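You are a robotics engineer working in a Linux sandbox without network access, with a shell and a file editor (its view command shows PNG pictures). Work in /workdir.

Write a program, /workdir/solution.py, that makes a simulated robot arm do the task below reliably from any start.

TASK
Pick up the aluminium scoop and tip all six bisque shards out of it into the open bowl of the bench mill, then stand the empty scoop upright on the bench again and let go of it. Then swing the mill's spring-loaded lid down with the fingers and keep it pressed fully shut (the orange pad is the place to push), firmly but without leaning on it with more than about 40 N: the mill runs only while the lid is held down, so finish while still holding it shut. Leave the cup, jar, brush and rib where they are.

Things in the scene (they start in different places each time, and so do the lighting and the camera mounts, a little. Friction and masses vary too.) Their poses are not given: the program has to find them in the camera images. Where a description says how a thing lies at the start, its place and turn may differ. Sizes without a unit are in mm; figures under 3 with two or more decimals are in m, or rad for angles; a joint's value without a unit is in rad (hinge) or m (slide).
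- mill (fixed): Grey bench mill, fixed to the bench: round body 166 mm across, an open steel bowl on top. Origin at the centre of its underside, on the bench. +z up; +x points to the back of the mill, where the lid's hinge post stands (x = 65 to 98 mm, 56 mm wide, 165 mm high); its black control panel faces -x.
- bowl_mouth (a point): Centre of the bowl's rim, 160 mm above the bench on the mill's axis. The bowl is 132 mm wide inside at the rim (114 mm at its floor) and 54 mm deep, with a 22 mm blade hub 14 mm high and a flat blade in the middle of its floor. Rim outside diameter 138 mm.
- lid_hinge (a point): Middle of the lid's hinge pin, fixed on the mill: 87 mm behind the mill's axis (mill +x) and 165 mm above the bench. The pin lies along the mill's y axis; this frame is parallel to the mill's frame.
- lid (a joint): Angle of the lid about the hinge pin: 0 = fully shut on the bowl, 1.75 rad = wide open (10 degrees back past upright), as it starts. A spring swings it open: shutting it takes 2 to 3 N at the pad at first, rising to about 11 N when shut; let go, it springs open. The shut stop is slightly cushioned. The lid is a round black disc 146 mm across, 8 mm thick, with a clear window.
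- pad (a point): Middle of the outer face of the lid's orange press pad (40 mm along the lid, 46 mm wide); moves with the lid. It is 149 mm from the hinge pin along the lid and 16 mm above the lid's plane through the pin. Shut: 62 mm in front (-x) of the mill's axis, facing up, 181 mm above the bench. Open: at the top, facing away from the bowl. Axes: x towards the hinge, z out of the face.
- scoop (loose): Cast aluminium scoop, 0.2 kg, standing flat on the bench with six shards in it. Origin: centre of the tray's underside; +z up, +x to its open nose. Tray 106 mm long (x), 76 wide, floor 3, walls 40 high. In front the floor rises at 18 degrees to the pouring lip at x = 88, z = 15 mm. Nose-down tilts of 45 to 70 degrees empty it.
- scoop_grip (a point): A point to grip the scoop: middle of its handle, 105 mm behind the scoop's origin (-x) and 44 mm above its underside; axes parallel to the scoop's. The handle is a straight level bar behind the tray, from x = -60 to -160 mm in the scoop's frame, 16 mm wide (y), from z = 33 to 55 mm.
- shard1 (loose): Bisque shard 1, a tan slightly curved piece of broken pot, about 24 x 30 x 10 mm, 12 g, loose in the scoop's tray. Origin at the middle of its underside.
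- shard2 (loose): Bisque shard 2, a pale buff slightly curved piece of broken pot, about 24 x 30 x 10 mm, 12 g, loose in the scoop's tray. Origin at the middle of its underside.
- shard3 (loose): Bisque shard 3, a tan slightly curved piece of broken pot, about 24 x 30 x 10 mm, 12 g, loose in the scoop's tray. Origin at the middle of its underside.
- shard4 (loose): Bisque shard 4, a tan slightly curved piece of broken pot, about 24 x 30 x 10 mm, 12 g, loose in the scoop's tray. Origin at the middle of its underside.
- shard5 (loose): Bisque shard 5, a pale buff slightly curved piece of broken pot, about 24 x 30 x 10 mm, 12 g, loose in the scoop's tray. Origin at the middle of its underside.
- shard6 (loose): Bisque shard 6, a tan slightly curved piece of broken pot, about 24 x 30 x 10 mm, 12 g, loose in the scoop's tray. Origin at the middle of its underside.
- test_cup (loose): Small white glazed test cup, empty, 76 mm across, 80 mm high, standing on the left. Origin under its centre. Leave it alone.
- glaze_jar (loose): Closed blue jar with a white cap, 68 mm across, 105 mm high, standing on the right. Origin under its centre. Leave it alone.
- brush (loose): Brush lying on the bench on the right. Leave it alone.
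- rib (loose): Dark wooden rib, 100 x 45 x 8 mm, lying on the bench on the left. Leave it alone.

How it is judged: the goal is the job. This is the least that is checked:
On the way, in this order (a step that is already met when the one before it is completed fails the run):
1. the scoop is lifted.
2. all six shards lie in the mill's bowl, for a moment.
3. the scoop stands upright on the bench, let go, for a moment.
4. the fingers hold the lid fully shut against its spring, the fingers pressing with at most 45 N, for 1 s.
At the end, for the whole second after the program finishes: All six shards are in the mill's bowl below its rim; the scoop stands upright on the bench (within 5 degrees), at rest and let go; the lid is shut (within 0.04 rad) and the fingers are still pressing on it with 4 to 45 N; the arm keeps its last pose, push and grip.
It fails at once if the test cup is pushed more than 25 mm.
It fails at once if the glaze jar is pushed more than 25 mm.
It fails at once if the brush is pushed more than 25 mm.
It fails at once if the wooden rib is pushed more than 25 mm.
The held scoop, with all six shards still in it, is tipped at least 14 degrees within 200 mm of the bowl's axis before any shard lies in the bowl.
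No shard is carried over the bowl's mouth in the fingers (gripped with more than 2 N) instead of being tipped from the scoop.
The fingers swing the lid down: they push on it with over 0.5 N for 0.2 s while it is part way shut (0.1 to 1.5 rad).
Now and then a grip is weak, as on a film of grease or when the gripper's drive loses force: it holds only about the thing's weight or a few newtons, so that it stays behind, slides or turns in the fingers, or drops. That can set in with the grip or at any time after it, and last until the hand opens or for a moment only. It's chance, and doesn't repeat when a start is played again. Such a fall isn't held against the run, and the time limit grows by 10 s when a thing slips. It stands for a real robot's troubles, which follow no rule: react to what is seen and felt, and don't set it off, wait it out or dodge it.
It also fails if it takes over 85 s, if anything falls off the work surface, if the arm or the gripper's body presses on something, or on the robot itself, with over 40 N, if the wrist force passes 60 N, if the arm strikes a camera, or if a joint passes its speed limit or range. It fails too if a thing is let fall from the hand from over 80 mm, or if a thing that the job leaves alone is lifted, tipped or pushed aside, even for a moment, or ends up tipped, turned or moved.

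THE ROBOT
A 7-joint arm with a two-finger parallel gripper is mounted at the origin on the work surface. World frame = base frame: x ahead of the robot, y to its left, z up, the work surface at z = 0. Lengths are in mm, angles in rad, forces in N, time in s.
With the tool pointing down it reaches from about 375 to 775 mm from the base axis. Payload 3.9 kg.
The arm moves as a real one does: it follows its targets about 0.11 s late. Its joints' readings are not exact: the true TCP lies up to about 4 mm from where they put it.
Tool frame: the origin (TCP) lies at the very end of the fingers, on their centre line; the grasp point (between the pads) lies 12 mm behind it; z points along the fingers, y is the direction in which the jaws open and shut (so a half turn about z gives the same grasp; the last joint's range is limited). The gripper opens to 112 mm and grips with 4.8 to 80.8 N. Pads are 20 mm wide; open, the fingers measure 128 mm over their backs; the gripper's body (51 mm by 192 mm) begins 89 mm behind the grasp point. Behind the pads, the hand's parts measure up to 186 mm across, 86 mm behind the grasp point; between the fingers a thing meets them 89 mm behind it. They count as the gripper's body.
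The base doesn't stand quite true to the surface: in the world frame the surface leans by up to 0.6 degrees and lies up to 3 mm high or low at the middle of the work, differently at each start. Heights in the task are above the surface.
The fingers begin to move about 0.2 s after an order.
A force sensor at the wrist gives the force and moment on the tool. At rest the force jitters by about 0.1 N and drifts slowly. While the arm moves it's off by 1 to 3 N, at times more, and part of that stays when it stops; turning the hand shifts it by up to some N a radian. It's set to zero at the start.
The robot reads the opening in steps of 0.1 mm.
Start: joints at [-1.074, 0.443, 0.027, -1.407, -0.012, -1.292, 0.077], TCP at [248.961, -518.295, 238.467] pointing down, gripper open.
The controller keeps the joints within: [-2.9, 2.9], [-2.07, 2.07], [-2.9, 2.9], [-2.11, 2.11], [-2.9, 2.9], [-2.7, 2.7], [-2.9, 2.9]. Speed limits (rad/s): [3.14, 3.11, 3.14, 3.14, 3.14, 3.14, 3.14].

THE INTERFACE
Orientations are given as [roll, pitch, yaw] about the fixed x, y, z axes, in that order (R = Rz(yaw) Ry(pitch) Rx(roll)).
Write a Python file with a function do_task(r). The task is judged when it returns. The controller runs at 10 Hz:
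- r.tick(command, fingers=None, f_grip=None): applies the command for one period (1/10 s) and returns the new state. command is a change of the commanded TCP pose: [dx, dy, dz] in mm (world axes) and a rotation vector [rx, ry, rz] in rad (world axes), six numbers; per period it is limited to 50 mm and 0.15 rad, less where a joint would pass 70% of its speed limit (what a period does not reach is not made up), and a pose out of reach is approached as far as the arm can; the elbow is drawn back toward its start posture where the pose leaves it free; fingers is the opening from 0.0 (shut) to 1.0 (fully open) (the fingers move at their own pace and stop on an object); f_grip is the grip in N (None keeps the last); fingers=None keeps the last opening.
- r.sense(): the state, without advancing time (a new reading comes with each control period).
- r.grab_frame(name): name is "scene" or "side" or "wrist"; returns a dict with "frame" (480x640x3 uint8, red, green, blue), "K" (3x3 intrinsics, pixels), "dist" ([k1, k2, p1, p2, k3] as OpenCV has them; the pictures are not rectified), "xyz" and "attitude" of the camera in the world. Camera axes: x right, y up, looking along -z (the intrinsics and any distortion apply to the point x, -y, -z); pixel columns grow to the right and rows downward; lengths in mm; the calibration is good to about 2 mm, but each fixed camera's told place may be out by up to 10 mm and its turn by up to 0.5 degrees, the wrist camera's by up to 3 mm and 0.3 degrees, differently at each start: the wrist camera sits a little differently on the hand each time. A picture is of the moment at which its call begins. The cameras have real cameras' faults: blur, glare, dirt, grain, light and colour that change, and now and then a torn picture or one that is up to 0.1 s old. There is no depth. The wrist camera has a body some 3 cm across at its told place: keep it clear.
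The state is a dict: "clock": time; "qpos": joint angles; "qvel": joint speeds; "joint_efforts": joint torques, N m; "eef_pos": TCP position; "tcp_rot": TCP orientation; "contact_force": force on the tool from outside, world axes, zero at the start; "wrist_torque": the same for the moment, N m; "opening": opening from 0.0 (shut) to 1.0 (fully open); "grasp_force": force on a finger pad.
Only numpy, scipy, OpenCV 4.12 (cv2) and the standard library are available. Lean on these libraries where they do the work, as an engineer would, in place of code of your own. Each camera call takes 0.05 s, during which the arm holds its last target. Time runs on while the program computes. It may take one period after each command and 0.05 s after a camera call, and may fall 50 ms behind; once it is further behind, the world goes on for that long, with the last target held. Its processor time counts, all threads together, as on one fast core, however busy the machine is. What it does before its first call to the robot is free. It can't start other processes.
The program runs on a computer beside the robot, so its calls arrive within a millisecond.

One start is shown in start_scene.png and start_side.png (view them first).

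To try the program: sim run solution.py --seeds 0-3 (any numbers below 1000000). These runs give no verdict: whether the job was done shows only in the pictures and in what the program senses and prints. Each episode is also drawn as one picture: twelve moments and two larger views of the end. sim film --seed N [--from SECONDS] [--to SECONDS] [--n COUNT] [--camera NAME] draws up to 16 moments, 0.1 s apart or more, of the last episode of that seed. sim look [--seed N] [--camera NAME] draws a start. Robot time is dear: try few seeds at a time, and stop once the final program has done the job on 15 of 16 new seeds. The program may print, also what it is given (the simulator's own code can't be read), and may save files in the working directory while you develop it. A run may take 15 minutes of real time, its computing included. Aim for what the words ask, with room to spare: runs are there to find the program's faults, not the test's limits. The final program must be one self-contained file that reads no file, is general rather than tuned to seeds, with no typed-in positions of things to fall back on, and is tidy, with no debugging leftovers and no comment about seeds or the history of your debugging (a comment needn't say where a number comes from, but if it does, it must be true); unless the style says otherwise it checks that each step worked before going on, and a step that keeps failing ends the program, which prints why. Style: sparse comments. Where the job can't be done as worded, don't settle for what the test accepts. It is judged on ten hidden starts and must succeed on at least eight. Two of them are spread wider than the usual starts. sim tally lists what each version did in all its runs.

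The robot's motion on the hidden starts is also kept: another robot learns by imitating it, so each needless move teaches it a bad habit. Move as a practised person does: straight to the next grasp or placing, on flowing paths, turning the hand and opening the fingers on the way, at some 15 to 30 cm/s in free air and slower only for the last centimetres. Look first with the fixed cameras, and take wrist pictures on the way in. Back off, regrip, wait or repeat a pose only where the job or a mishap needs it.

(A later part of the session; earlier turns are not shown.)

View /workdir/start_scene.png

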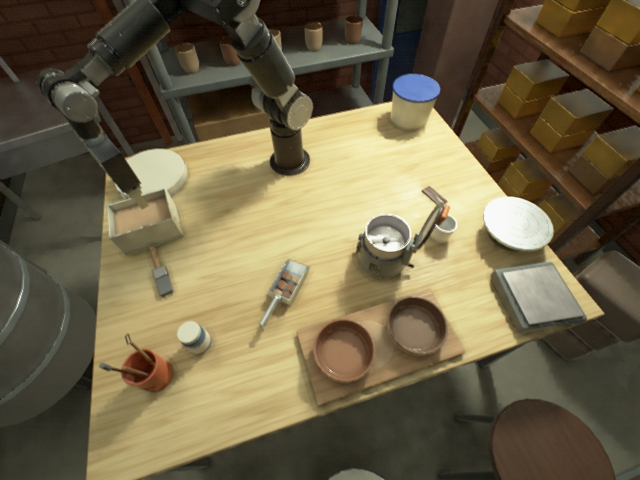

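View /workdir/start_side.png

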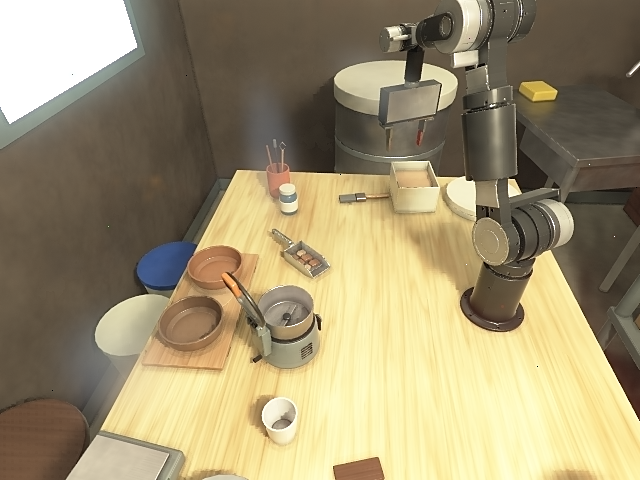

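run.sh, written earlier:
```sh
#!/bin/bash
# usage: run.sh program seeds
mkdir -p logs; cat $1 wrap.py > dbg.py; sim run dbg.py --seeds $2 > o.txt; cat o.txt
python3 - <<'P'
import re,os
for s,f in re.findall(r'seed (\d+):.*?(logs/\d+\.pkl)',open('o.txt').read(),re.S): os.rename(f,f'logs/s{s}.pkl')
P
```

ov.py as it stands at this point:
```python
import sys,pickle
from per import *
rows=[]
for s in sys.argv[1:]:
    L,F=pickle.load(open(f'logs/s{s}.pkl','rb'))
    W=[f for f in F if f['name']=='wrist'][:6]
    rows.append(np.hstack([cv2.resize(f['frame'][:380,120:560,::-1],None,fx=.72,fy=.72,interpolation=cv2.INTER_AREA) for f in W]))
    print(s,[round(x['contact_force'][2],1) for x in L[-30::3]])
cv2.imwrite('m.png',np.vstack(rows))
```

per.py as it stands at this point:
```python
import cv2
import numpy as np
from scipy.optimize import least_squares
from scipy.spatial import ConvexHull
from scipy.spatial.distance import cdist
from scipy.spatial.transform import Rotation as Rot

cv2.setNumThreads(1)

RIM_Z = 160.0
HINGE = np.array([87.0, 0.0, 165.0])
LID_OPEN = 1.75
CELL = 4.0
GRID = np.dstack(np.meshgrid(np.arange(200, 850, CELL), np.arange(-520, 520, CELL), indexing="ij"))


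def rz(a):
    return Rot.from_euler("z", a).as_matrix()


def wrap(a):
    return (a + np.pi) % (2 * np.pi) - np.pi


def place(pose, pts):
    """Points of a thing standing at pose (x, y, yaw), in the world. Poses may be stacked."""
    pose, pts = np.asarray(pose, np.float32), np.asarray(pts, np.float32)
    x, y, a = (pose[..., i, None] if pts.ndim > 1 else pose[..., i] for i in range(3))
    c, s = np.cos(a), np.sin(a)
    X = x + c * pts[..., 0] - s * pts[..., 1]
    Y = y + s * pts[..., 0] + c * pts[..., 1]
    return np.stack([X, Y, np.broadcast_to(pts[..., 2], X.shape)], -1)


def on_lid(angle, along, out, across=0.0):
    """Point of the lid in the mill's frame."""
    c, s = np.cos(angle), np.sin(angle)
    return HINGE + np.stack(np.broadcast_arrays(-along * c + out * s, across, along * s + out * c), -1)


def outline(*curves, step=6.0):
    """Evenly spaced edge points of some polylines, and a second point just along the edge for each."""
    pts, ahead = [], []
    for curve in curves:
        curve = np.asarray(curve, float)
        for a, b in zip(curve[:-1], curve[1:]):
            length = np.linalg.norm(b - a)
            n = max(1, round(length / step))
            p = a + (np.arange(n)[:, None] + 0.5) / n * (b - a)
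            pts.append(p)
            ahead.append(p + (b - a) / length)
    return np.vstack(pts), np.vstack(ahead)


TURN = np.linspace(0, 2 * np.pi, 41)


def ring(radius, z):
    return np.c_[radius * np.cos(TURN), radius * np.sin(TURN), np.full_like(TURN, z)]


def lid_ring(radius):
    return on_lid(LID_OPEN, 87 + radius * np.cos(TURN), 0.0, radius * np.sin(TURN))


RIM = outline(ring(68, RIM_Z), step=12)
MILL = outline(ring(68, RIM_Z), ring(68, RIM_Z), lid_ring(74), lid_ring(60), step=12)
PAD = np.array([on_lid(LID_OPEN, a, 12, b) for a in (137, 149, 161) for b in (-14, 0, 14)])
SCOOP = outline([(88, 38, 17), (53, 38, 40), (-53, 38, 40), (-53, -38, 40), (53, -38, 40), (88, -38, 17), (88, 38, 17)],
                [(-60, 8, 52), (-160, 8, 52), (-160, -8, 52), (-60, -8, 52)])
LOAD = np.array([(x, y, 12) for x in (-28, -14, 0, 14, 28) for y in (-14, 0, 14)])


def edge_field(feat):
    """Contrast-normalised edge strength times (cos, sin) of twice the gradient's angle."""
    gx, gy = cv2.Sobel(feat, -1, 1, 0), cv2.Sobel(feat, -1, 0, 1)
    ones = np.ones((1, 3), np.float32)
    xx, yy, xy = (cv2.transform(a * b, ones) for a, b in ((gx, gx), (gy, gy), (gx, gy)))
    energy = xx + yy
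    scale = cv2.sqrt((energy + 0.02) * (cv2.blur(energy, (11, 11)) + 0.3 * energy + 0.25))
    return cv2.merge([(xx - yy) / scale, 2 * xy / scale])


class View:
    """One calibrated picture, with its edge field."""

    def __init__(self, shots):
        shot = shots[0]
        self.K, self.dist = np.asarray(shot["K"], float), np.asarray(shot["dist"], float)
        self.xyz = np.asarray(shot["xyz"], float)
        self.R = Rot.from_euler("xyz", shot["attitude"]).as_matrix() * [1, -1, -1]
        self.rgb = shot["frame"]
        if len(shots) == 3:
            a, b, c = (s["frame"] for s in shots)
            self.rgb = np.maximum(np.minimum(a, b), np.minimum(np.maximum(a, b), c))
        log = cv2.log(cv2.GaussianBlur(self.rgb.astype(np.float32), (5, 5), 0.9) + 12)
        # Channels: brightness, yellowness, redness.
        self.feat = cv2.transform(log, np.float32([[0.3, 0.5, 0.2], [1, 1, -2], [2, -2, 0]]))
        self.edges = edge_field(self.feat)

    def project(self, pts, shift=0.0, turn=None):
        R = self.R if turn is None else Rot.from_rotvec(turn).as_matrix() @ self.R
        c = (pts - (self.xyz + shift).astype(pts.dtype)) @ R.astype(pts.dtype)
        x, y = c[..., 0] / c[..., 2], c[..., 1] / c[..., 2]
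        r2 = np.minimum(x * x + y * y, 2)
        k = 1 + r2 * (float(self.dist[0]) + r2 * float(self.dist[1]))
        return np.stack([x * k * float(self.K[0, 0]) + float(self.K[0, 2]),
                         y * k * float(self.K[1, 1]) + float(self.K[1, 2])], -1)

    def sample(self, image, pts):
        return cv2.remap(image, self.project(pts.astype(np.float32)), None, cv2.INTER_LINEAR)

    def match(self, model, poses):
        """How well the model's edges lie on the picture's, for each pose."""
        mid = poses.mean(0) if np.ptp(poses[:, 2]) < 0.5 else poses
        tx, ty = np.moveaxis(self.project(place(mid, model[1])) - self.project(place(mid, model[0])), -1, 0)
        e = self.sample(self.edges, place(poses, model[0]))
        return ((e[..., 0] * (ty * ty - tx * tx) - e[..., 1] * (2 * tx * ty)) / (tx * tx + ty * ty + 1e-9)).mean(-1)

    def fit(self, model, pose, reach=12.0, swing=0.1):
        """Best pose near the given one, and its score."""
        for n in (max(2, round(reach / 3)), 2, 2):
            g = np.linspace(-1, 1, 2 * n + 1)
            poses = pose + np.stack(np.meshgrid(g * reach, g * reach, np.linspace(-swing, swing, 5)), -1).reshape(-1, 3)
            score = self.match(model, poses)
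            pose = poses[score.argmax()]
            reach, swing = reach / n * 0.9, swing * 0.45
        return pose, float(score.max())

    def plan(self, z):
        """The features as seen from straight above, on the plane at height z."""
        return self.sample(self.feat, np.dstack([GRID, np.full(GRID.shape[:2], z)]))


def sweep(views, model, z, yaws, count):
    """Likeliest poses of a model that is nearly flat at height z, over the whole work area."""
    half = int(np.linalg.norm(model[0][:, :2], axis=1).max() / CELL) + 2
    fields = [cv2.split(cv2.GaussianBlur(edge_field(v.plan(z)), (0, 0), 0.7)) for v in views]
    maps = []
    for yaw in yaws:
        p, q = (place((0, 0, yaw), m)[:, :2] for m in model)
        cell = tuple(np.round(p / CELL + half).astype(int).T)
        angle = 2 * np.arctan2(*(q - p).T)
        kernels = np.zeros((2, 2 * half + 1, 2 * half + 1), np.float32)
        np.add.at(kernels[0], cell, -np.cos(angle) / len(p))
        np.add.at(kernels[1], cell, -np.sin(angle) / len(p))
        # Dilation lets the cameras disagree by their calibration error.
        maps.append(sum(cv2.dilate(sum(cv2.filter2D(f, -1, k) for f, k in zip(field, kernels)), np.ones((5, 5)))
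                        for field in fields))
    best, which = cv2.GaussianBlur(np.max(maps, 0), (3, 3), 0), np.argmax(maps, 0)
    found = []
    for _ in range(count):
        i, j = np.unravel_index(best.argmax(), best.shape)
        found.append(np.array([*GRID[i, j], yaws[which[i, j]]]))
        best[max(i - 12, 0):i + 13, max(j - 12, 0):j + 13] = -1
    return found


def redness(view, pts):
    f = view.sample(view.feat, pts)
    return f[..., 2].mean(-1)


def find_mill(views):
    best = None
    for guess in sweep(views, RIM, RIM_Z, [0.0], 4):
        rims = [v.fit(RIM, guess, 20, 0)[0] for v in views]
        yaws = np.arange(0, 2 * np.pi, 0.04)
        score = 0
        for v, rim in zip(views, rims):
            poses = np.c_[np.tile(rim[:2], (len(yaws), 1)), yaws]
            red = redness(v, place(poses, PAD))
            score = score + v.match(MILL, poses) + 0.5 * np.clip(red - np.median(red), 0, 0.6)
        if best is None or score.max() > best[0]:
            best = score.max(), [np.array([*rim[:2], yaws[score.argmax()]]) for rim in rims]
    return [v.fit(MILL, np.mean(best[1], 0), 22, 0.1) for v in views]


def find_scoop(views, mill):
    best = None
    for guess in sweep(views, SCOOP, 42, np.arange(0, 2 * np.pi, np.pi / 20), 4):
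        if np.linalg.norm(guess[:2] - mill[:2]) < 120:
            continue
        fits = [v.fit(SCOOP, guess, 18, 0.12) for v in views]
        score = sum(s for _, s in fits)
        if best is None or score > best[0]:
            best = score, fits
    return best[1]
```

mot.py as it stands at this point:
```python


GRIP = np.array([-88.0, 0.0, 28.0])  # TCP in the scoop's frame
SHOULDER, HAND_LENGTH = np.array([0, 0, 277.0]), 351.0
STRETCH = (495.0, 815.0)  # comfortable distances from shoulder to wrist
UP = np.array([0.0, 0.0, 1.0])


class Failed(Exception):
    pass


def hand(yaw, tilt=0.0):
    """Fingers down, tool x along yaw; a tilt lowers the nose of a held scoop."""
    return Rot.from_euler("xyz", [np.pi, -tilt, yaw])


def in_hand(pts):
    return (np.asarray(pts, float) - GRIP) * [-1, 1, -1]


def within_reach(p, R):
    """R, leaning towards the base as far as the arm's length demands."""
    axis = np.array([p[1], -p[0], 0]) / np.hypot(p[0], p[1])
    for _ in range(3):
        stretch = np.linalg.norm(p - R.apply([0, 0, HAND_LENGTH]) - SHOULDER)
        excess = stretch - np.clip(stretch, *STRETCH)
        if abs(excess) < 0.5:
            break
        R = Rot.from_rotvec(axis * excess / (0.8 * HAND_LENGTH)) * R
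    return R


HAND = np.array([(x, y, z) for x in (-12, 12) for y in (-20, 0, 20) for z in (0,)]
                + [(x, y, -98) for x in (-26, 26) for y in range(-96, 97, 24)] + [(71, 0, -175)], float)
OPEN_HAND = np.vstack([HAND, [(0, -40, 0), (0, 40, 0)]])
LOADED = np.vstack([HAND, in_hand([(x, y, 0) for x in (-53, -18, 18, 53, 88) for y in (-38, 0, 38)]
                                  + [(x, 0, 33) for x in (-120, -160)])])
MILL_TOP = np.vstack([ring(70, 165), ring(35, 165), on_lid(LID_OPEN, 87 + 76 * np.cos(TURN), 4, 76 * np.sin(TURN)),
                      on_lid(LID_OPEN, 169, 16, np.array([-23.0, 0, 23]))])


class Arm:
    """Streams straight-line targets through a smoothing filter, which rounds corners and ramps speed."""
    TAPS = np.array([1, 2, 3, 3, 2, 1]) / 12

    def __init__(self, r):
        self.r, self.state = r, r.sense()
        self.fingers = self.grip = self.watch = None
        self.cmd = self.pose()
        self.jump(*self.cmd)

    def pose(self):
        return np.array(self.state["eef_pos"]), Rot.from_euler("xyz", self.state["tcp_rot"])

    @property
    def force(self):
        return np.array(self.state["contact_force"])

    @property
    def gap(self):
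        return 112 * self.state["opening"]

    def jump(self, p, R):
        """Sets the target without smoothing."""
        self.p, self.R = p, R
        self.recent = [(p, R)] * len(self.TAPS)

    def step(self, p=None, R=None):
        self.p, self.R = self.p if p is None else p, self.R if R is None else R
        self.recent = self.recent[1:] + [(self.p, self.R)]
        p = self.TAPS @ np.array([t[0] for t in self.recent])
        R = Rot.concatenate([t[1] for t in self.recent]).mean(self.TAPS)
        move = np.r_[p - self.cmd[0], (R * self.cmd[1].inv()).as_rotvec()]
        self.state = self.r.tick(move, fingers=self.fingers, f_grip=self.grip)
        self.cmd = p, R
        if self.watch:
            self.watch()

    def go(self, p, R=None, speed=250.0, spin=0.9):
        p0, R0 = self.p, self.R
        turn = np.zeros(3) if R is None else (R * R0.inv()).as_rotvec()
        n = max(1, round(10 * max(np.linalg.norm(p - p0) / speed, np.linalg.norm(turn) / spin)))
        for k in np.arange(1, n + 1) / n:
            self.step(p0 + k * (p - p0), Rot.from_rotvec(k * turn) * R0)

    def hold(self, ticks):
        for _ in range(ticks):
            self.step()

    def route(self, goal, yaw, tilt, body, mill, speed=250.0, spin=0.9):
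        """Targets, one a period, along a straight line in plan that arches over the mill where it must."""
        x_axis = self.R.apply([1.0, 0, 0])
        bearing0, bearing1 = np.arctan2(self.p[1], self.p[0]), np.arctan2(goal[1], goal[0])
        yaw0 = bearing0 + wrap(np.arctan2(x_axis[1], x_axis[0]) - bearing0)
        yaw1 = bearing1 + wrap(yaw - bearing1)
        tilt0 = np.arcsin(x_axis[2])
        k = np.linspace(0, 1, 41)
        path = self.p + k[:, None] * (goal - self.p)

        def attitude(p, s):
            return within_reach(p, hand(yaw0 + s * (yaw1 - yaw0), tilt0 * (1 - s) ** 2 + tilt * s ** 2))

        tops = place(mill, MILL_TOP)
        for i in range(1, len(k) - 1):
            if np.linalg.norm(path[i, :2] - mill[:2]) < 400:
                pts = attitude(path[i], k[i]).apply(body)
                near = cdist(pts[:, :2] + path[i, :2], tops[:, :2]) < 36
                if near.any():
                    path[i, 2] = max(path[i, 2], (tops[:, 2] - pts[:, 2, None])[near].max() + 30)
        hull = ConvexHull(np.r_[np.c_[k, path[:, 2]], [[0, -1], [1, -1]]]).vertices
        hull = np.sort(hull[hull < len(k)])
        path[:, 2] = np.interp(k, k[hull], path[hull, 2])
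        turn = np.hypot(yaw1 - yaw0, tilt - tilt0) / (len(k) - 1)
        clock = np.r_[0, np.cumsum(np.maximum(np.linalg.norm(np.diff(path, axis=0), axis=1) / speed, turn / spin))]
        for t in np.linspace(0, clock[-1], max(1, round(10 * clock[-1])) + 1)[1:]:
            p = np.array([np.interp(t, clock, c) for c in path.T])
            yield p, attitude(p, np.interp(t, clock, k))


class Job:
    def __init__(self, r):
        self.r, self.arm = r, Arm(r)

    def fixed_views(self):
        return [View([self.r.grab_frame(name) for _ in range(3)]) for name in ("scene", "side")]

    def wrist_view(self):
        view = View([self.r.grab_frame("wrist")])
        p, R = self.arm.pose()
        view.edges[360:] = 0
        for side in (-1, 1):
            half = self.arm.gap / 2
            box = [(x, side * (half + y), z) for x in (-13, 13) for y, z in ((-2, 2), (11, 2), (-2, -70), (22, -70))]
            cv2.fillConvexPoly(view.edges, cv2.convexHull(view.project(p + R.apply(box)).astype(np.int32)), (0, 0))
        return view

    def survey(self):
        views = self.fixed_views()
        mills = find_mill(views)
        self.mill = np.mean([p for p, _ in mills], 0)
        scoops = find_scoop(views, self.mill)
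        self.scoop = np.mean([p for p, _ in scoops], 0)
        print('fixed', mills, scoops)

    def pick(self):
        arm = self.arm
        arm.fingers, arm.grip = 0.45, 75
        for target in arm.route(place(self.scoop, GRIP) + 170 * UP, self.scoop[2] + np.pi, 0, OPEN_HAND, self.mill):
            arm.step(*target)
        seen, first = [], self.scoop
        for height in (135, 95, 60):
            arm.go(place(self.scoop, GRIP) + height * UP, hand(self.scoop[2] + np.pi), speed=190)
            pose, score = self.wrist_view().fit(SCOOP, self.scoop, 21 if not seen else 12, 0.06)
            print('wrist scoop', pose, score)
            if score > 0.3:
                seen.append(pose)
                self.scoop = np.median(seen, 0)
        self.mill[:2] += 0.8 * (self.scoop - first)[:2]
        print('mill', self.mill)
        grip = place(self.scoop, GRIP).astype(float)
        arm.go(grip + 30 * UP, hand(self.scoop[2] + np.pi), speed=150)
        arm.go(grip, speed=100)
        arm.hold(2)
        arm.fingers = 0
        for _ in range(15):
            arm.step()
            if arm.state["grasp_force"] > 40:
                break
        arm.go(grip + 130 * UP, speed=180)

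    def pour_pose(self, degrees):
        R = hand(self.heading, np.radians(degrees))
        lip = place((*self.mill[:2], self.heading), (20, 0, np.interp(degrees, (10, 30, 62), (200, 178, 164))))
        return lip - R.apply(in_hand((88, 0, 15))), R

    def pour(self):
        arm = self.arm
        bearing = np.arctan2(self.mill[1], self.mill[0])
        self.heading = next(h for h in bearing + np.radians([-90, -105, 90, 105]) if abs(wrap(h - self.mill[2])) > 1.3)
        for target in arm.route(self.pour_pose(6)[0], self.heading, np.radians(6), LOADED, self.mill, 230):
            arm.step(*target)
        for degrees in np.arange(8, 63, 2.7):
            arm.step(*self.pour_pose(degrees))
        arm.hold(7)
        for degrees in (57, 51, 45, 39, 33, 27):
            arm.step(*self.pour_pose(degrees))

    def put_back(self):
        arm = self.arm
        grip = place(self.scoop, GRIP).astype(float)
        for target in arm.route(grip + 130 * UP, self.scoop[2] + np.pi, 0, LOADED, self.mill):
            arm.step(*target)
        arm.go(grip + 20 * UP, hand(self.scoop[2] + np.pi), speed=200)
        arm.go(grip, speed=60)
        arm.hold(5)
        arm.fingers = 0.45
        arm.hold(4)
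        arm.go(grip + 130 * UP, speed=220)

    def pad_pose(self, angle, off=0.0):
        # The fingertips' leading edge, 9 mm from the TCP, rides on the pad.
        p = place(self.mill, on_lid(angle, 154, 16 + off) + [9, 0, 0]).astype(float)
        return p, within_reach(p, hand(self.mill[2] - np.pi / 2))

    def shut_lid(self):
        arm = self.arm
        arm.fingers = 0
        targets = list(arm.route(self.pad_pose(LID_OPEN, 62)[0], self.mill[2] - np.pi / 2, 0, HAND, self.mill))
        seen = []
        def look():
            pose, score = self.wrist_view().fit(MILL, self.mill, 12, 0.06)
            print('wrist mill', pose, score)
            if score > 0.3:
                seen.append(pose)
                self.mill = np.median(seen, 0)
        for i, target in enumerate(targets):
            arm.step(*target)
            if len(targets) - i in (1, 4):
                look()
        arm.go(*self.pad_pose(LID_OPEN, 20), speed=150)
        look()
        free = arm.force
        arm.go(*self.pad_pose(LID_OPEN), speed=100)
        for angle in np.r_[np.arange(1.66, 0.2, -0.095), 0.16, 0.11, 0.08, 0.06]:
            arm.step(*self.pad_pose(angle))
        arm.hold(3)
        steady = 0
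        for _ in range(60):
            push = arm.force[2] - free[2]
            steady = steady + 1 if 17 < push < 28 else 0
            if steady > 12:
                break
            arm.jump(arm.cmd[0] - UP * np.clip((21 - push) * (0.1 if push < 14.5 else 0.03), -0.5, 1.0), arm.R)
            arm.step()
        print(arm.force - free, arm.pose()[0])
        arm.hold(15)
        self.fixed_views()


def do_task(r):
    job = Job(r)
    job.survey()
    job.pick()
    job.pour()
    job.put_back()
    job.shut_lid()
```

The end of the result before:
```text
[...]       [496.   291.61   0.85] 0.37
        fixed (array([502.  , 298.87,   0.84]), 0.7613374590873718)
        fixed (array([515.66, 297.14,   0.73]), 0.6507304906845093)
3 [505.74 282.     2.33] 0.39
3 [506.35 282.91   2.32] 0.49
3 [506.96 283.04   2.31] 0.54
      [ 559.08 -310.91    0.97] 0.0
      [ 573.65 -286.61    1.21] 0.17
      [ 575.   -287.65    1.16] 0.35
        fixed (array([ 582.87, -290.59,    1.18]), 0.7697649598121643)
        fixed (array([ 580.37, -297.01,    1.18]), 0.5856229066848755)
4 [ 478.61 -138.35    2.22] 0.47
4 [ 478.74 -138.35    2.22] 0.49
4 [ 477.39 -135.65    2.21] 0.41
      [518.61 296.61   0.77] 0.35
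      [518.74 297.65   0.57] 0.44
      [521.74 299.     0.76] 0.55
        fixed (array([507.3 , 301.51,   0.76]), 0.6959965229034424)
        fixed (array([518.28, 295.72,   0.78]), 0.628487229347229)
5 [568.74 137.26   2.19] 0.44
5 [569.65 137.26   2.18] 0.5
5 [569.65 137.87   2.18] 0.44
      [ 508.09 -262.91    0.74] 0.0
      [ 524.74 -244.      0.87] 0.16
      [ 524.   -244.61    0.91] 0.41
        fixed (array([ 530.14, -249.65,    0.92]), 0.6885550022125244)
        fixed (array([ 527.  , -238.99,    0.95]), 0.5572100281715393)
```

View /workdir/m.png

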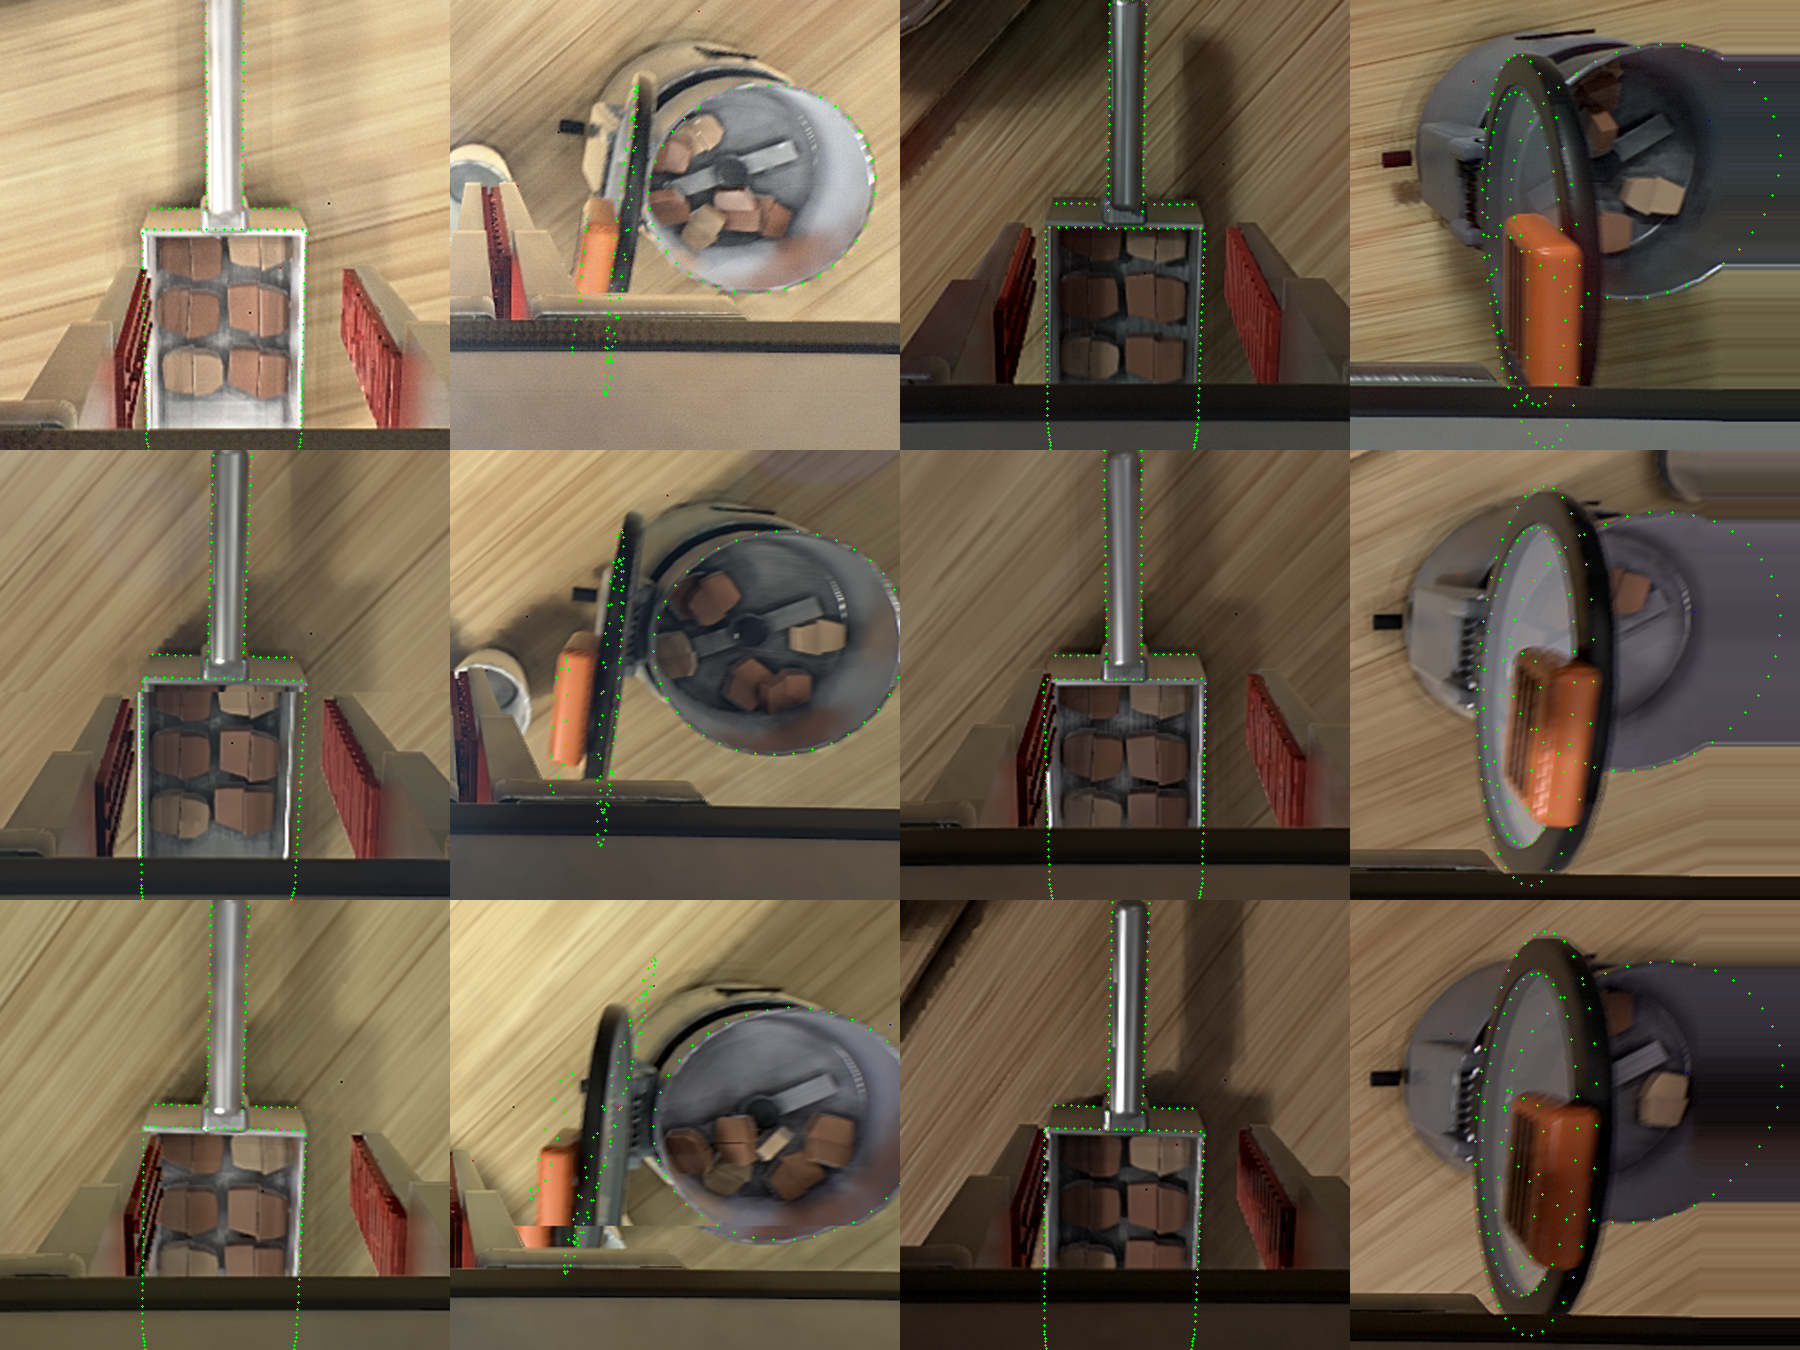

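```bash
cd /workdir; cat > tq.py <<'E'
import pickle,numpy as np,sys,cv2
from scipy.spatial.transform import Rotation as Ro
np.set_printoptions(suppress=True,precision=3,linewidth=200)
D={}
for s in sys.argv[1:]:
    L,F=pickle.load(open(f'logs/s{s}.pkl','rb'))
    R=Ro.from_euler('xyz',[x['tcp_rot'] for x in L]);t=np.array([x['clock'] for x in L])
    D[s]=dict(t=t,T=R.inv().apply([x['wrist_torque'] for x in L]),F=np.array([x['contact_force'] for x in L]),up=R.inv().apply([0,0,1]),g=np.array([x['grasp_force'] for x in L]),p=np.array([x['eef_pos'] for x in L]),o=np.array([x['opening']*112 for x in L]))
im=np.full((220*len(D),1500,3),255,np.uint8)
for i,(s,d) in enumerate(D.items()):
    X=(d['t']*58).astype(int);y0=220*i+120
    for v in(0,.2):cv2.line(im,(0,int(y0-v*300)),(1500,int(y0-v*300)),(200,200,200))
    for y,c in(((d['T'][:,1]+1.45*d['up'][:,0])*300,(0,0,255)),(d['T'][:,0]*300,(200,200,255)),(d['F'][:,2]*10,(255,0,0)),(d['g'],(0,160,0)),(d['up'][:,0]*100,(0,0,0)),(d['p'][:,2]/4,(0,200,200))):
        cv2.polylines(im,[np.c_[X,np.clip(y0-y,220*i,220*i+219)].astype(np.int32)],False,c)
    cv2.putText(im,s,(5,y0-90),0,.7,0)
cv2.imwrite('m.png',im)
E
python3 tq.py 0 1 2 3 4 5 6
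```

View /workdir/m.png

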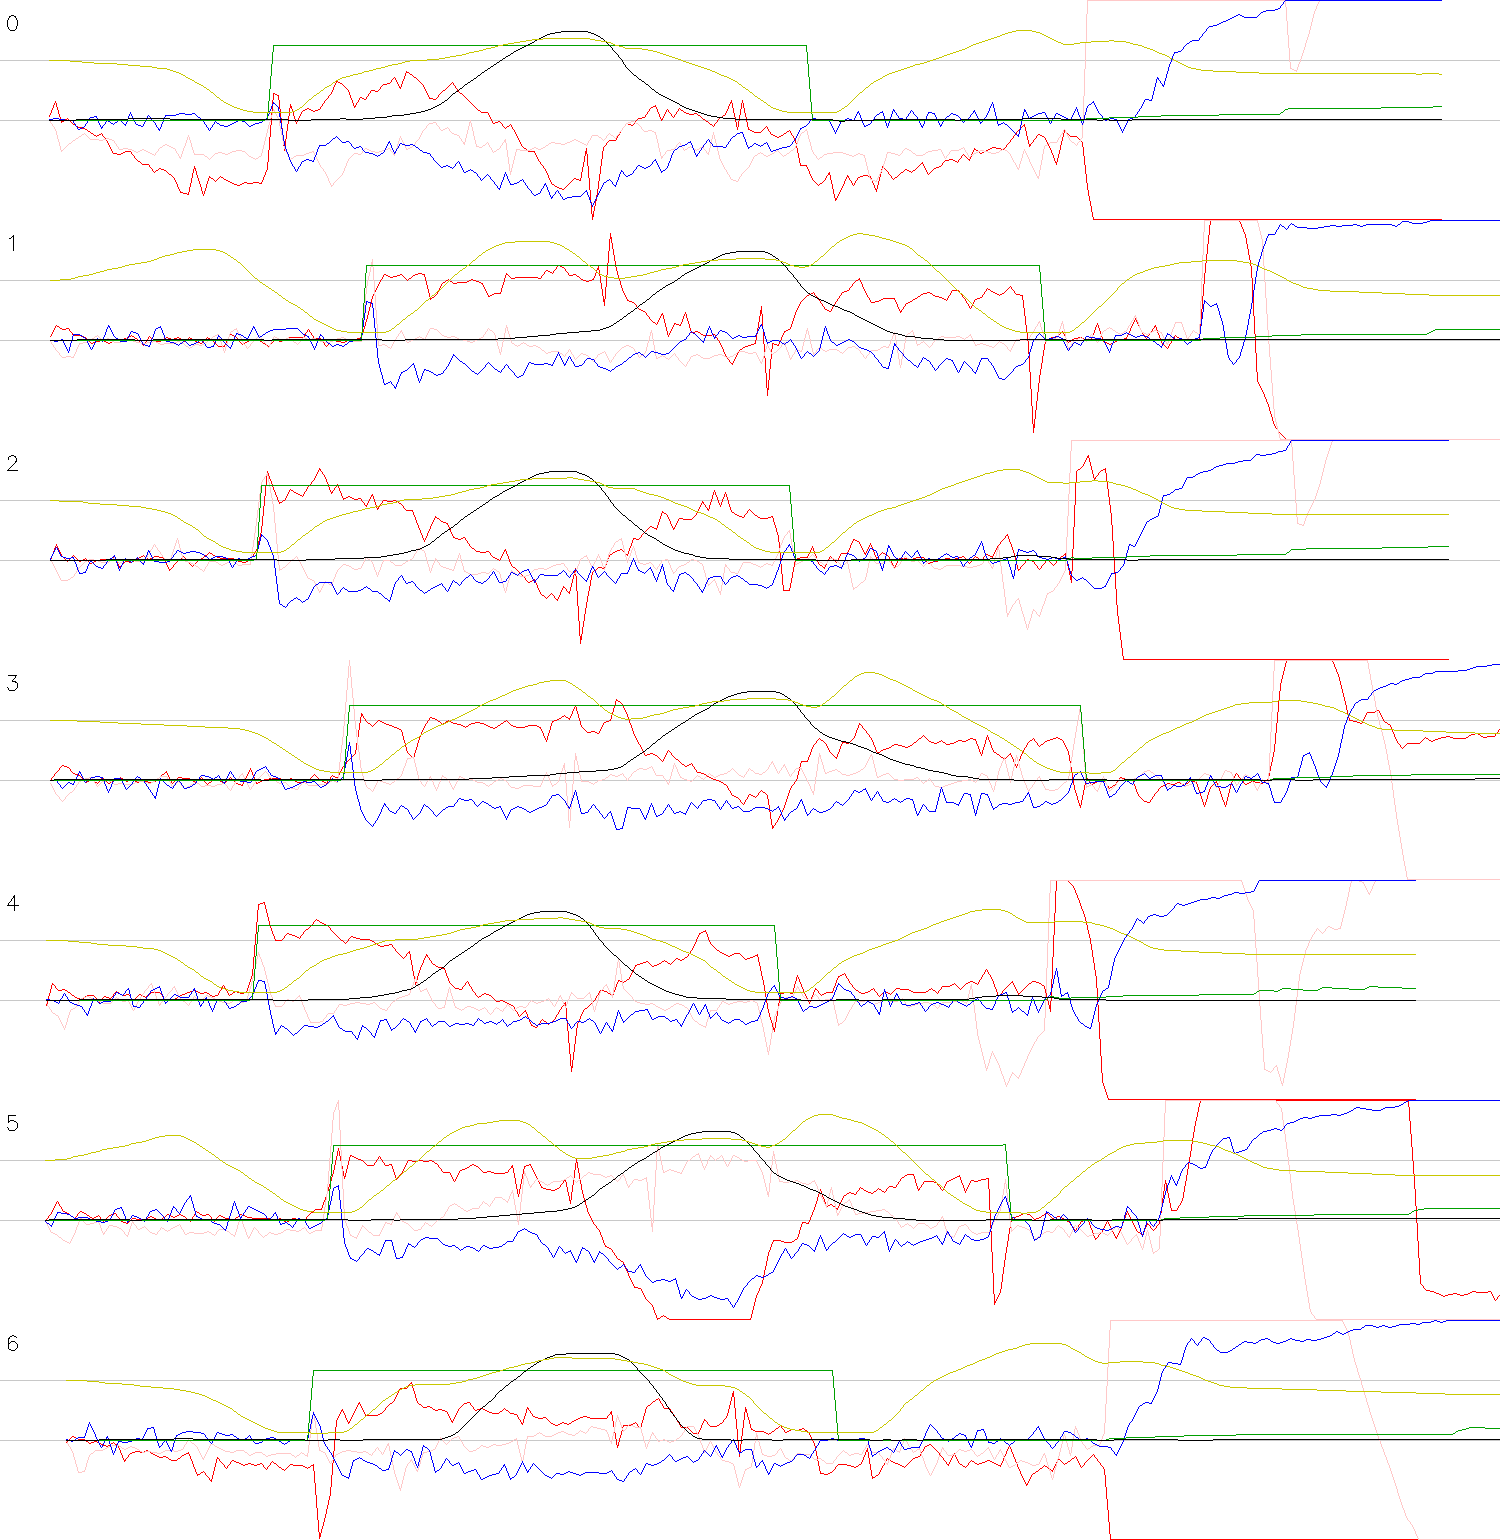

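```bash
cd /workdir; python3 - <<'E'
s=open('per.py').read()
s=s.replace("np.mean(best[1], 0), 22, 0.1)","np.mean(best[1], 0), 22, 0.05)")
s=s.replace("LOAD = ",open('mod.py').read().split("MILL =")[0]+"LOAD = ")
open('per.py','w').write(s)
s=open('mot.py').read()
s=s.replace("fit(SCOOP, self.scoop, 21","fit(SCOOP_NEAR, self.scoop, 21").replace("fit(MILL, self.mill, 12, 0.06)","fit(MILL, self.mill, 12, 0)").replace("0.8 * (self","0.9 * (self")
s=s.replace("        print('fixed', mills, scoops)\n","").replace("        arm.hold(15)\n","")
s=s.replace("        arm.go(grip + 130 * UP, speed=180)\n","        self.wrist_view()\n        arm.go(grip + 130 * UP, speed=180)\n        self.wrist_view()\n").replace("        arm.hold(7)\n","        arm.hold(7)\n        self.wrist_view()\n").replace("        for degrees in np.arange(8","        self.wrist_view()\n        for degrees in np.arange(8").replace("        arm.go(grip + 130 * UP, speed=220)\n","        arm.go(grip + 130 * UP, speed=220)\n        self.wrist_view()\n")
open('mot.py','w').write(s)
E
cat per.py mot.py > v1.py; ./run.sh v1.py 7-14 | grep -v 'wrist \(scoop\|mill\)\|logs/\|printed'; python3 tq.py 7 8 9 10 11 12 13 14
```

View /workdir/m.png

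```text
seed 7: ran (29.69 s, 0.54 s of it while the program computed)
  peaks (forces smoothed over 0.04 s; joint_speed as a share of its limit): {'wrist_N': 32.85, 'joint_speed': 0.24}
    mill [ 546.015      -219.8715        0.87940625]
    [ 1.94594374  3.49952038 22.44728597] [ 507.73430599 -263.93306498  179.19982461]
seed 8: ran (26.15 s, 0.5 s of it while the program computed)
  peaks (forces smoothed over 0.04 s; joint_speed as a share of its limit): {'wrist_N': 26.5, 'joint_speed': 0.33}
    mill [534.86503571 287.74678571   1.32815625]
    [-9.62837993  2.76146986 21.59936324] [514.1332196  231.15479516 179.03777116]
seed 9: ran (31.79 s, 0.54 s of it while the program computed)
  peaks (forces smoothed over 0.04 s; joint_speed as a share of its limit): {'wrist_N': 32.67, 'joint_speed': 0.22}
    mill [ 587.60821429 -276.75321429    1.34571875]
    [-6.83157599 -3.30407693 21.88264617] [ 570.16938357 -340.84079774  179.21717482]
seed 10: ran (24.14 s, 0.49 s of it while the program computed)
  peaks (forces smoothed over 0.04 s; joint_speed as a share of its limit): {'wrist_N': 28.57, 'joint_speed': 0.47}
    mill [558.71071429 192.51035714   0.8463125 ]
    [-12.68340614   8.69093191  24.74630098] [508.6189578  156.13142405 181.76508114]
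seed 11: ran (24.15 s, 0.4 s of it while the program computed)
  peaks (forces smoothed over 0.04 s; joint_speed as a share of its limit): {'wrist_N': 27.71, 'joint_speed': 0.35}
    mill [586.52528571  93.98182143   0.75128125]
    [-7.49050382  7.52372969 22.9598359 ] [542.58700552  53.95359056 176.83422663]
seed 12: ran (29.1 s, 0.35 s of it while the program computed)
  peaks (forces smoothed over 0.04 s; joint_speed as a share of its limit): {'wrist_N': 36.38, 'joint_speed': 0.3}
    mill [ 460.50892857 -126.90107143    0.84      ]
    [ 3.67861092  1.16403325 22.93561599] [ 416.53871815 -168.97069615  181.27468676]
seed 13: ran (31.26 s, 0.41 s of it while the program computed)
  peaks (forces smoothed over 0.04 s; joint_speed as a share of its limit): {'wrist_N': 37.16, 'joint_speed': 0.25}
    mill [ 515.81048214 -241.20951786    0.9175    ]
    [-2.37721872  4.03273928 19.65947208] [ 478.46302057 -287.2755972   179.22896455]
seed 14: ran (30.84 s, 0.39 s of it while the program computed)
  peaks (forces smoothed over 0.04 s; joint_speed as a share of its limit): {'wrist_N': 51.39, 'joint_speed': 0.26}
    mill [ 444.33301786 -309.83571429    1.42565625]
    [-8.21746839  9.02759432 20.08723467] [ 432.70089279 -368.75822994  180.63039613]
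seed 7 drawn, picture: /workdir/pics/film_33_7.png
seed 8 drawn, picture: /workdir/pics/film_33_8.png
seed 9 drawn, picture: /workdir/pics/film_33_9.png
seed 10 drawn, picture: /workdir/pics/film_33_10.png
seed 11 drawn, picture: /workdir/pics/film_33_11.png
seed 12 drawn, picture: /workdir/pics/film_33_12.png
seed 13 drawn, picture: /workdir/pics/film_33_13.png
seed 14 drawn, picture: /workdir/pics/film_33_14.png
8 run
```

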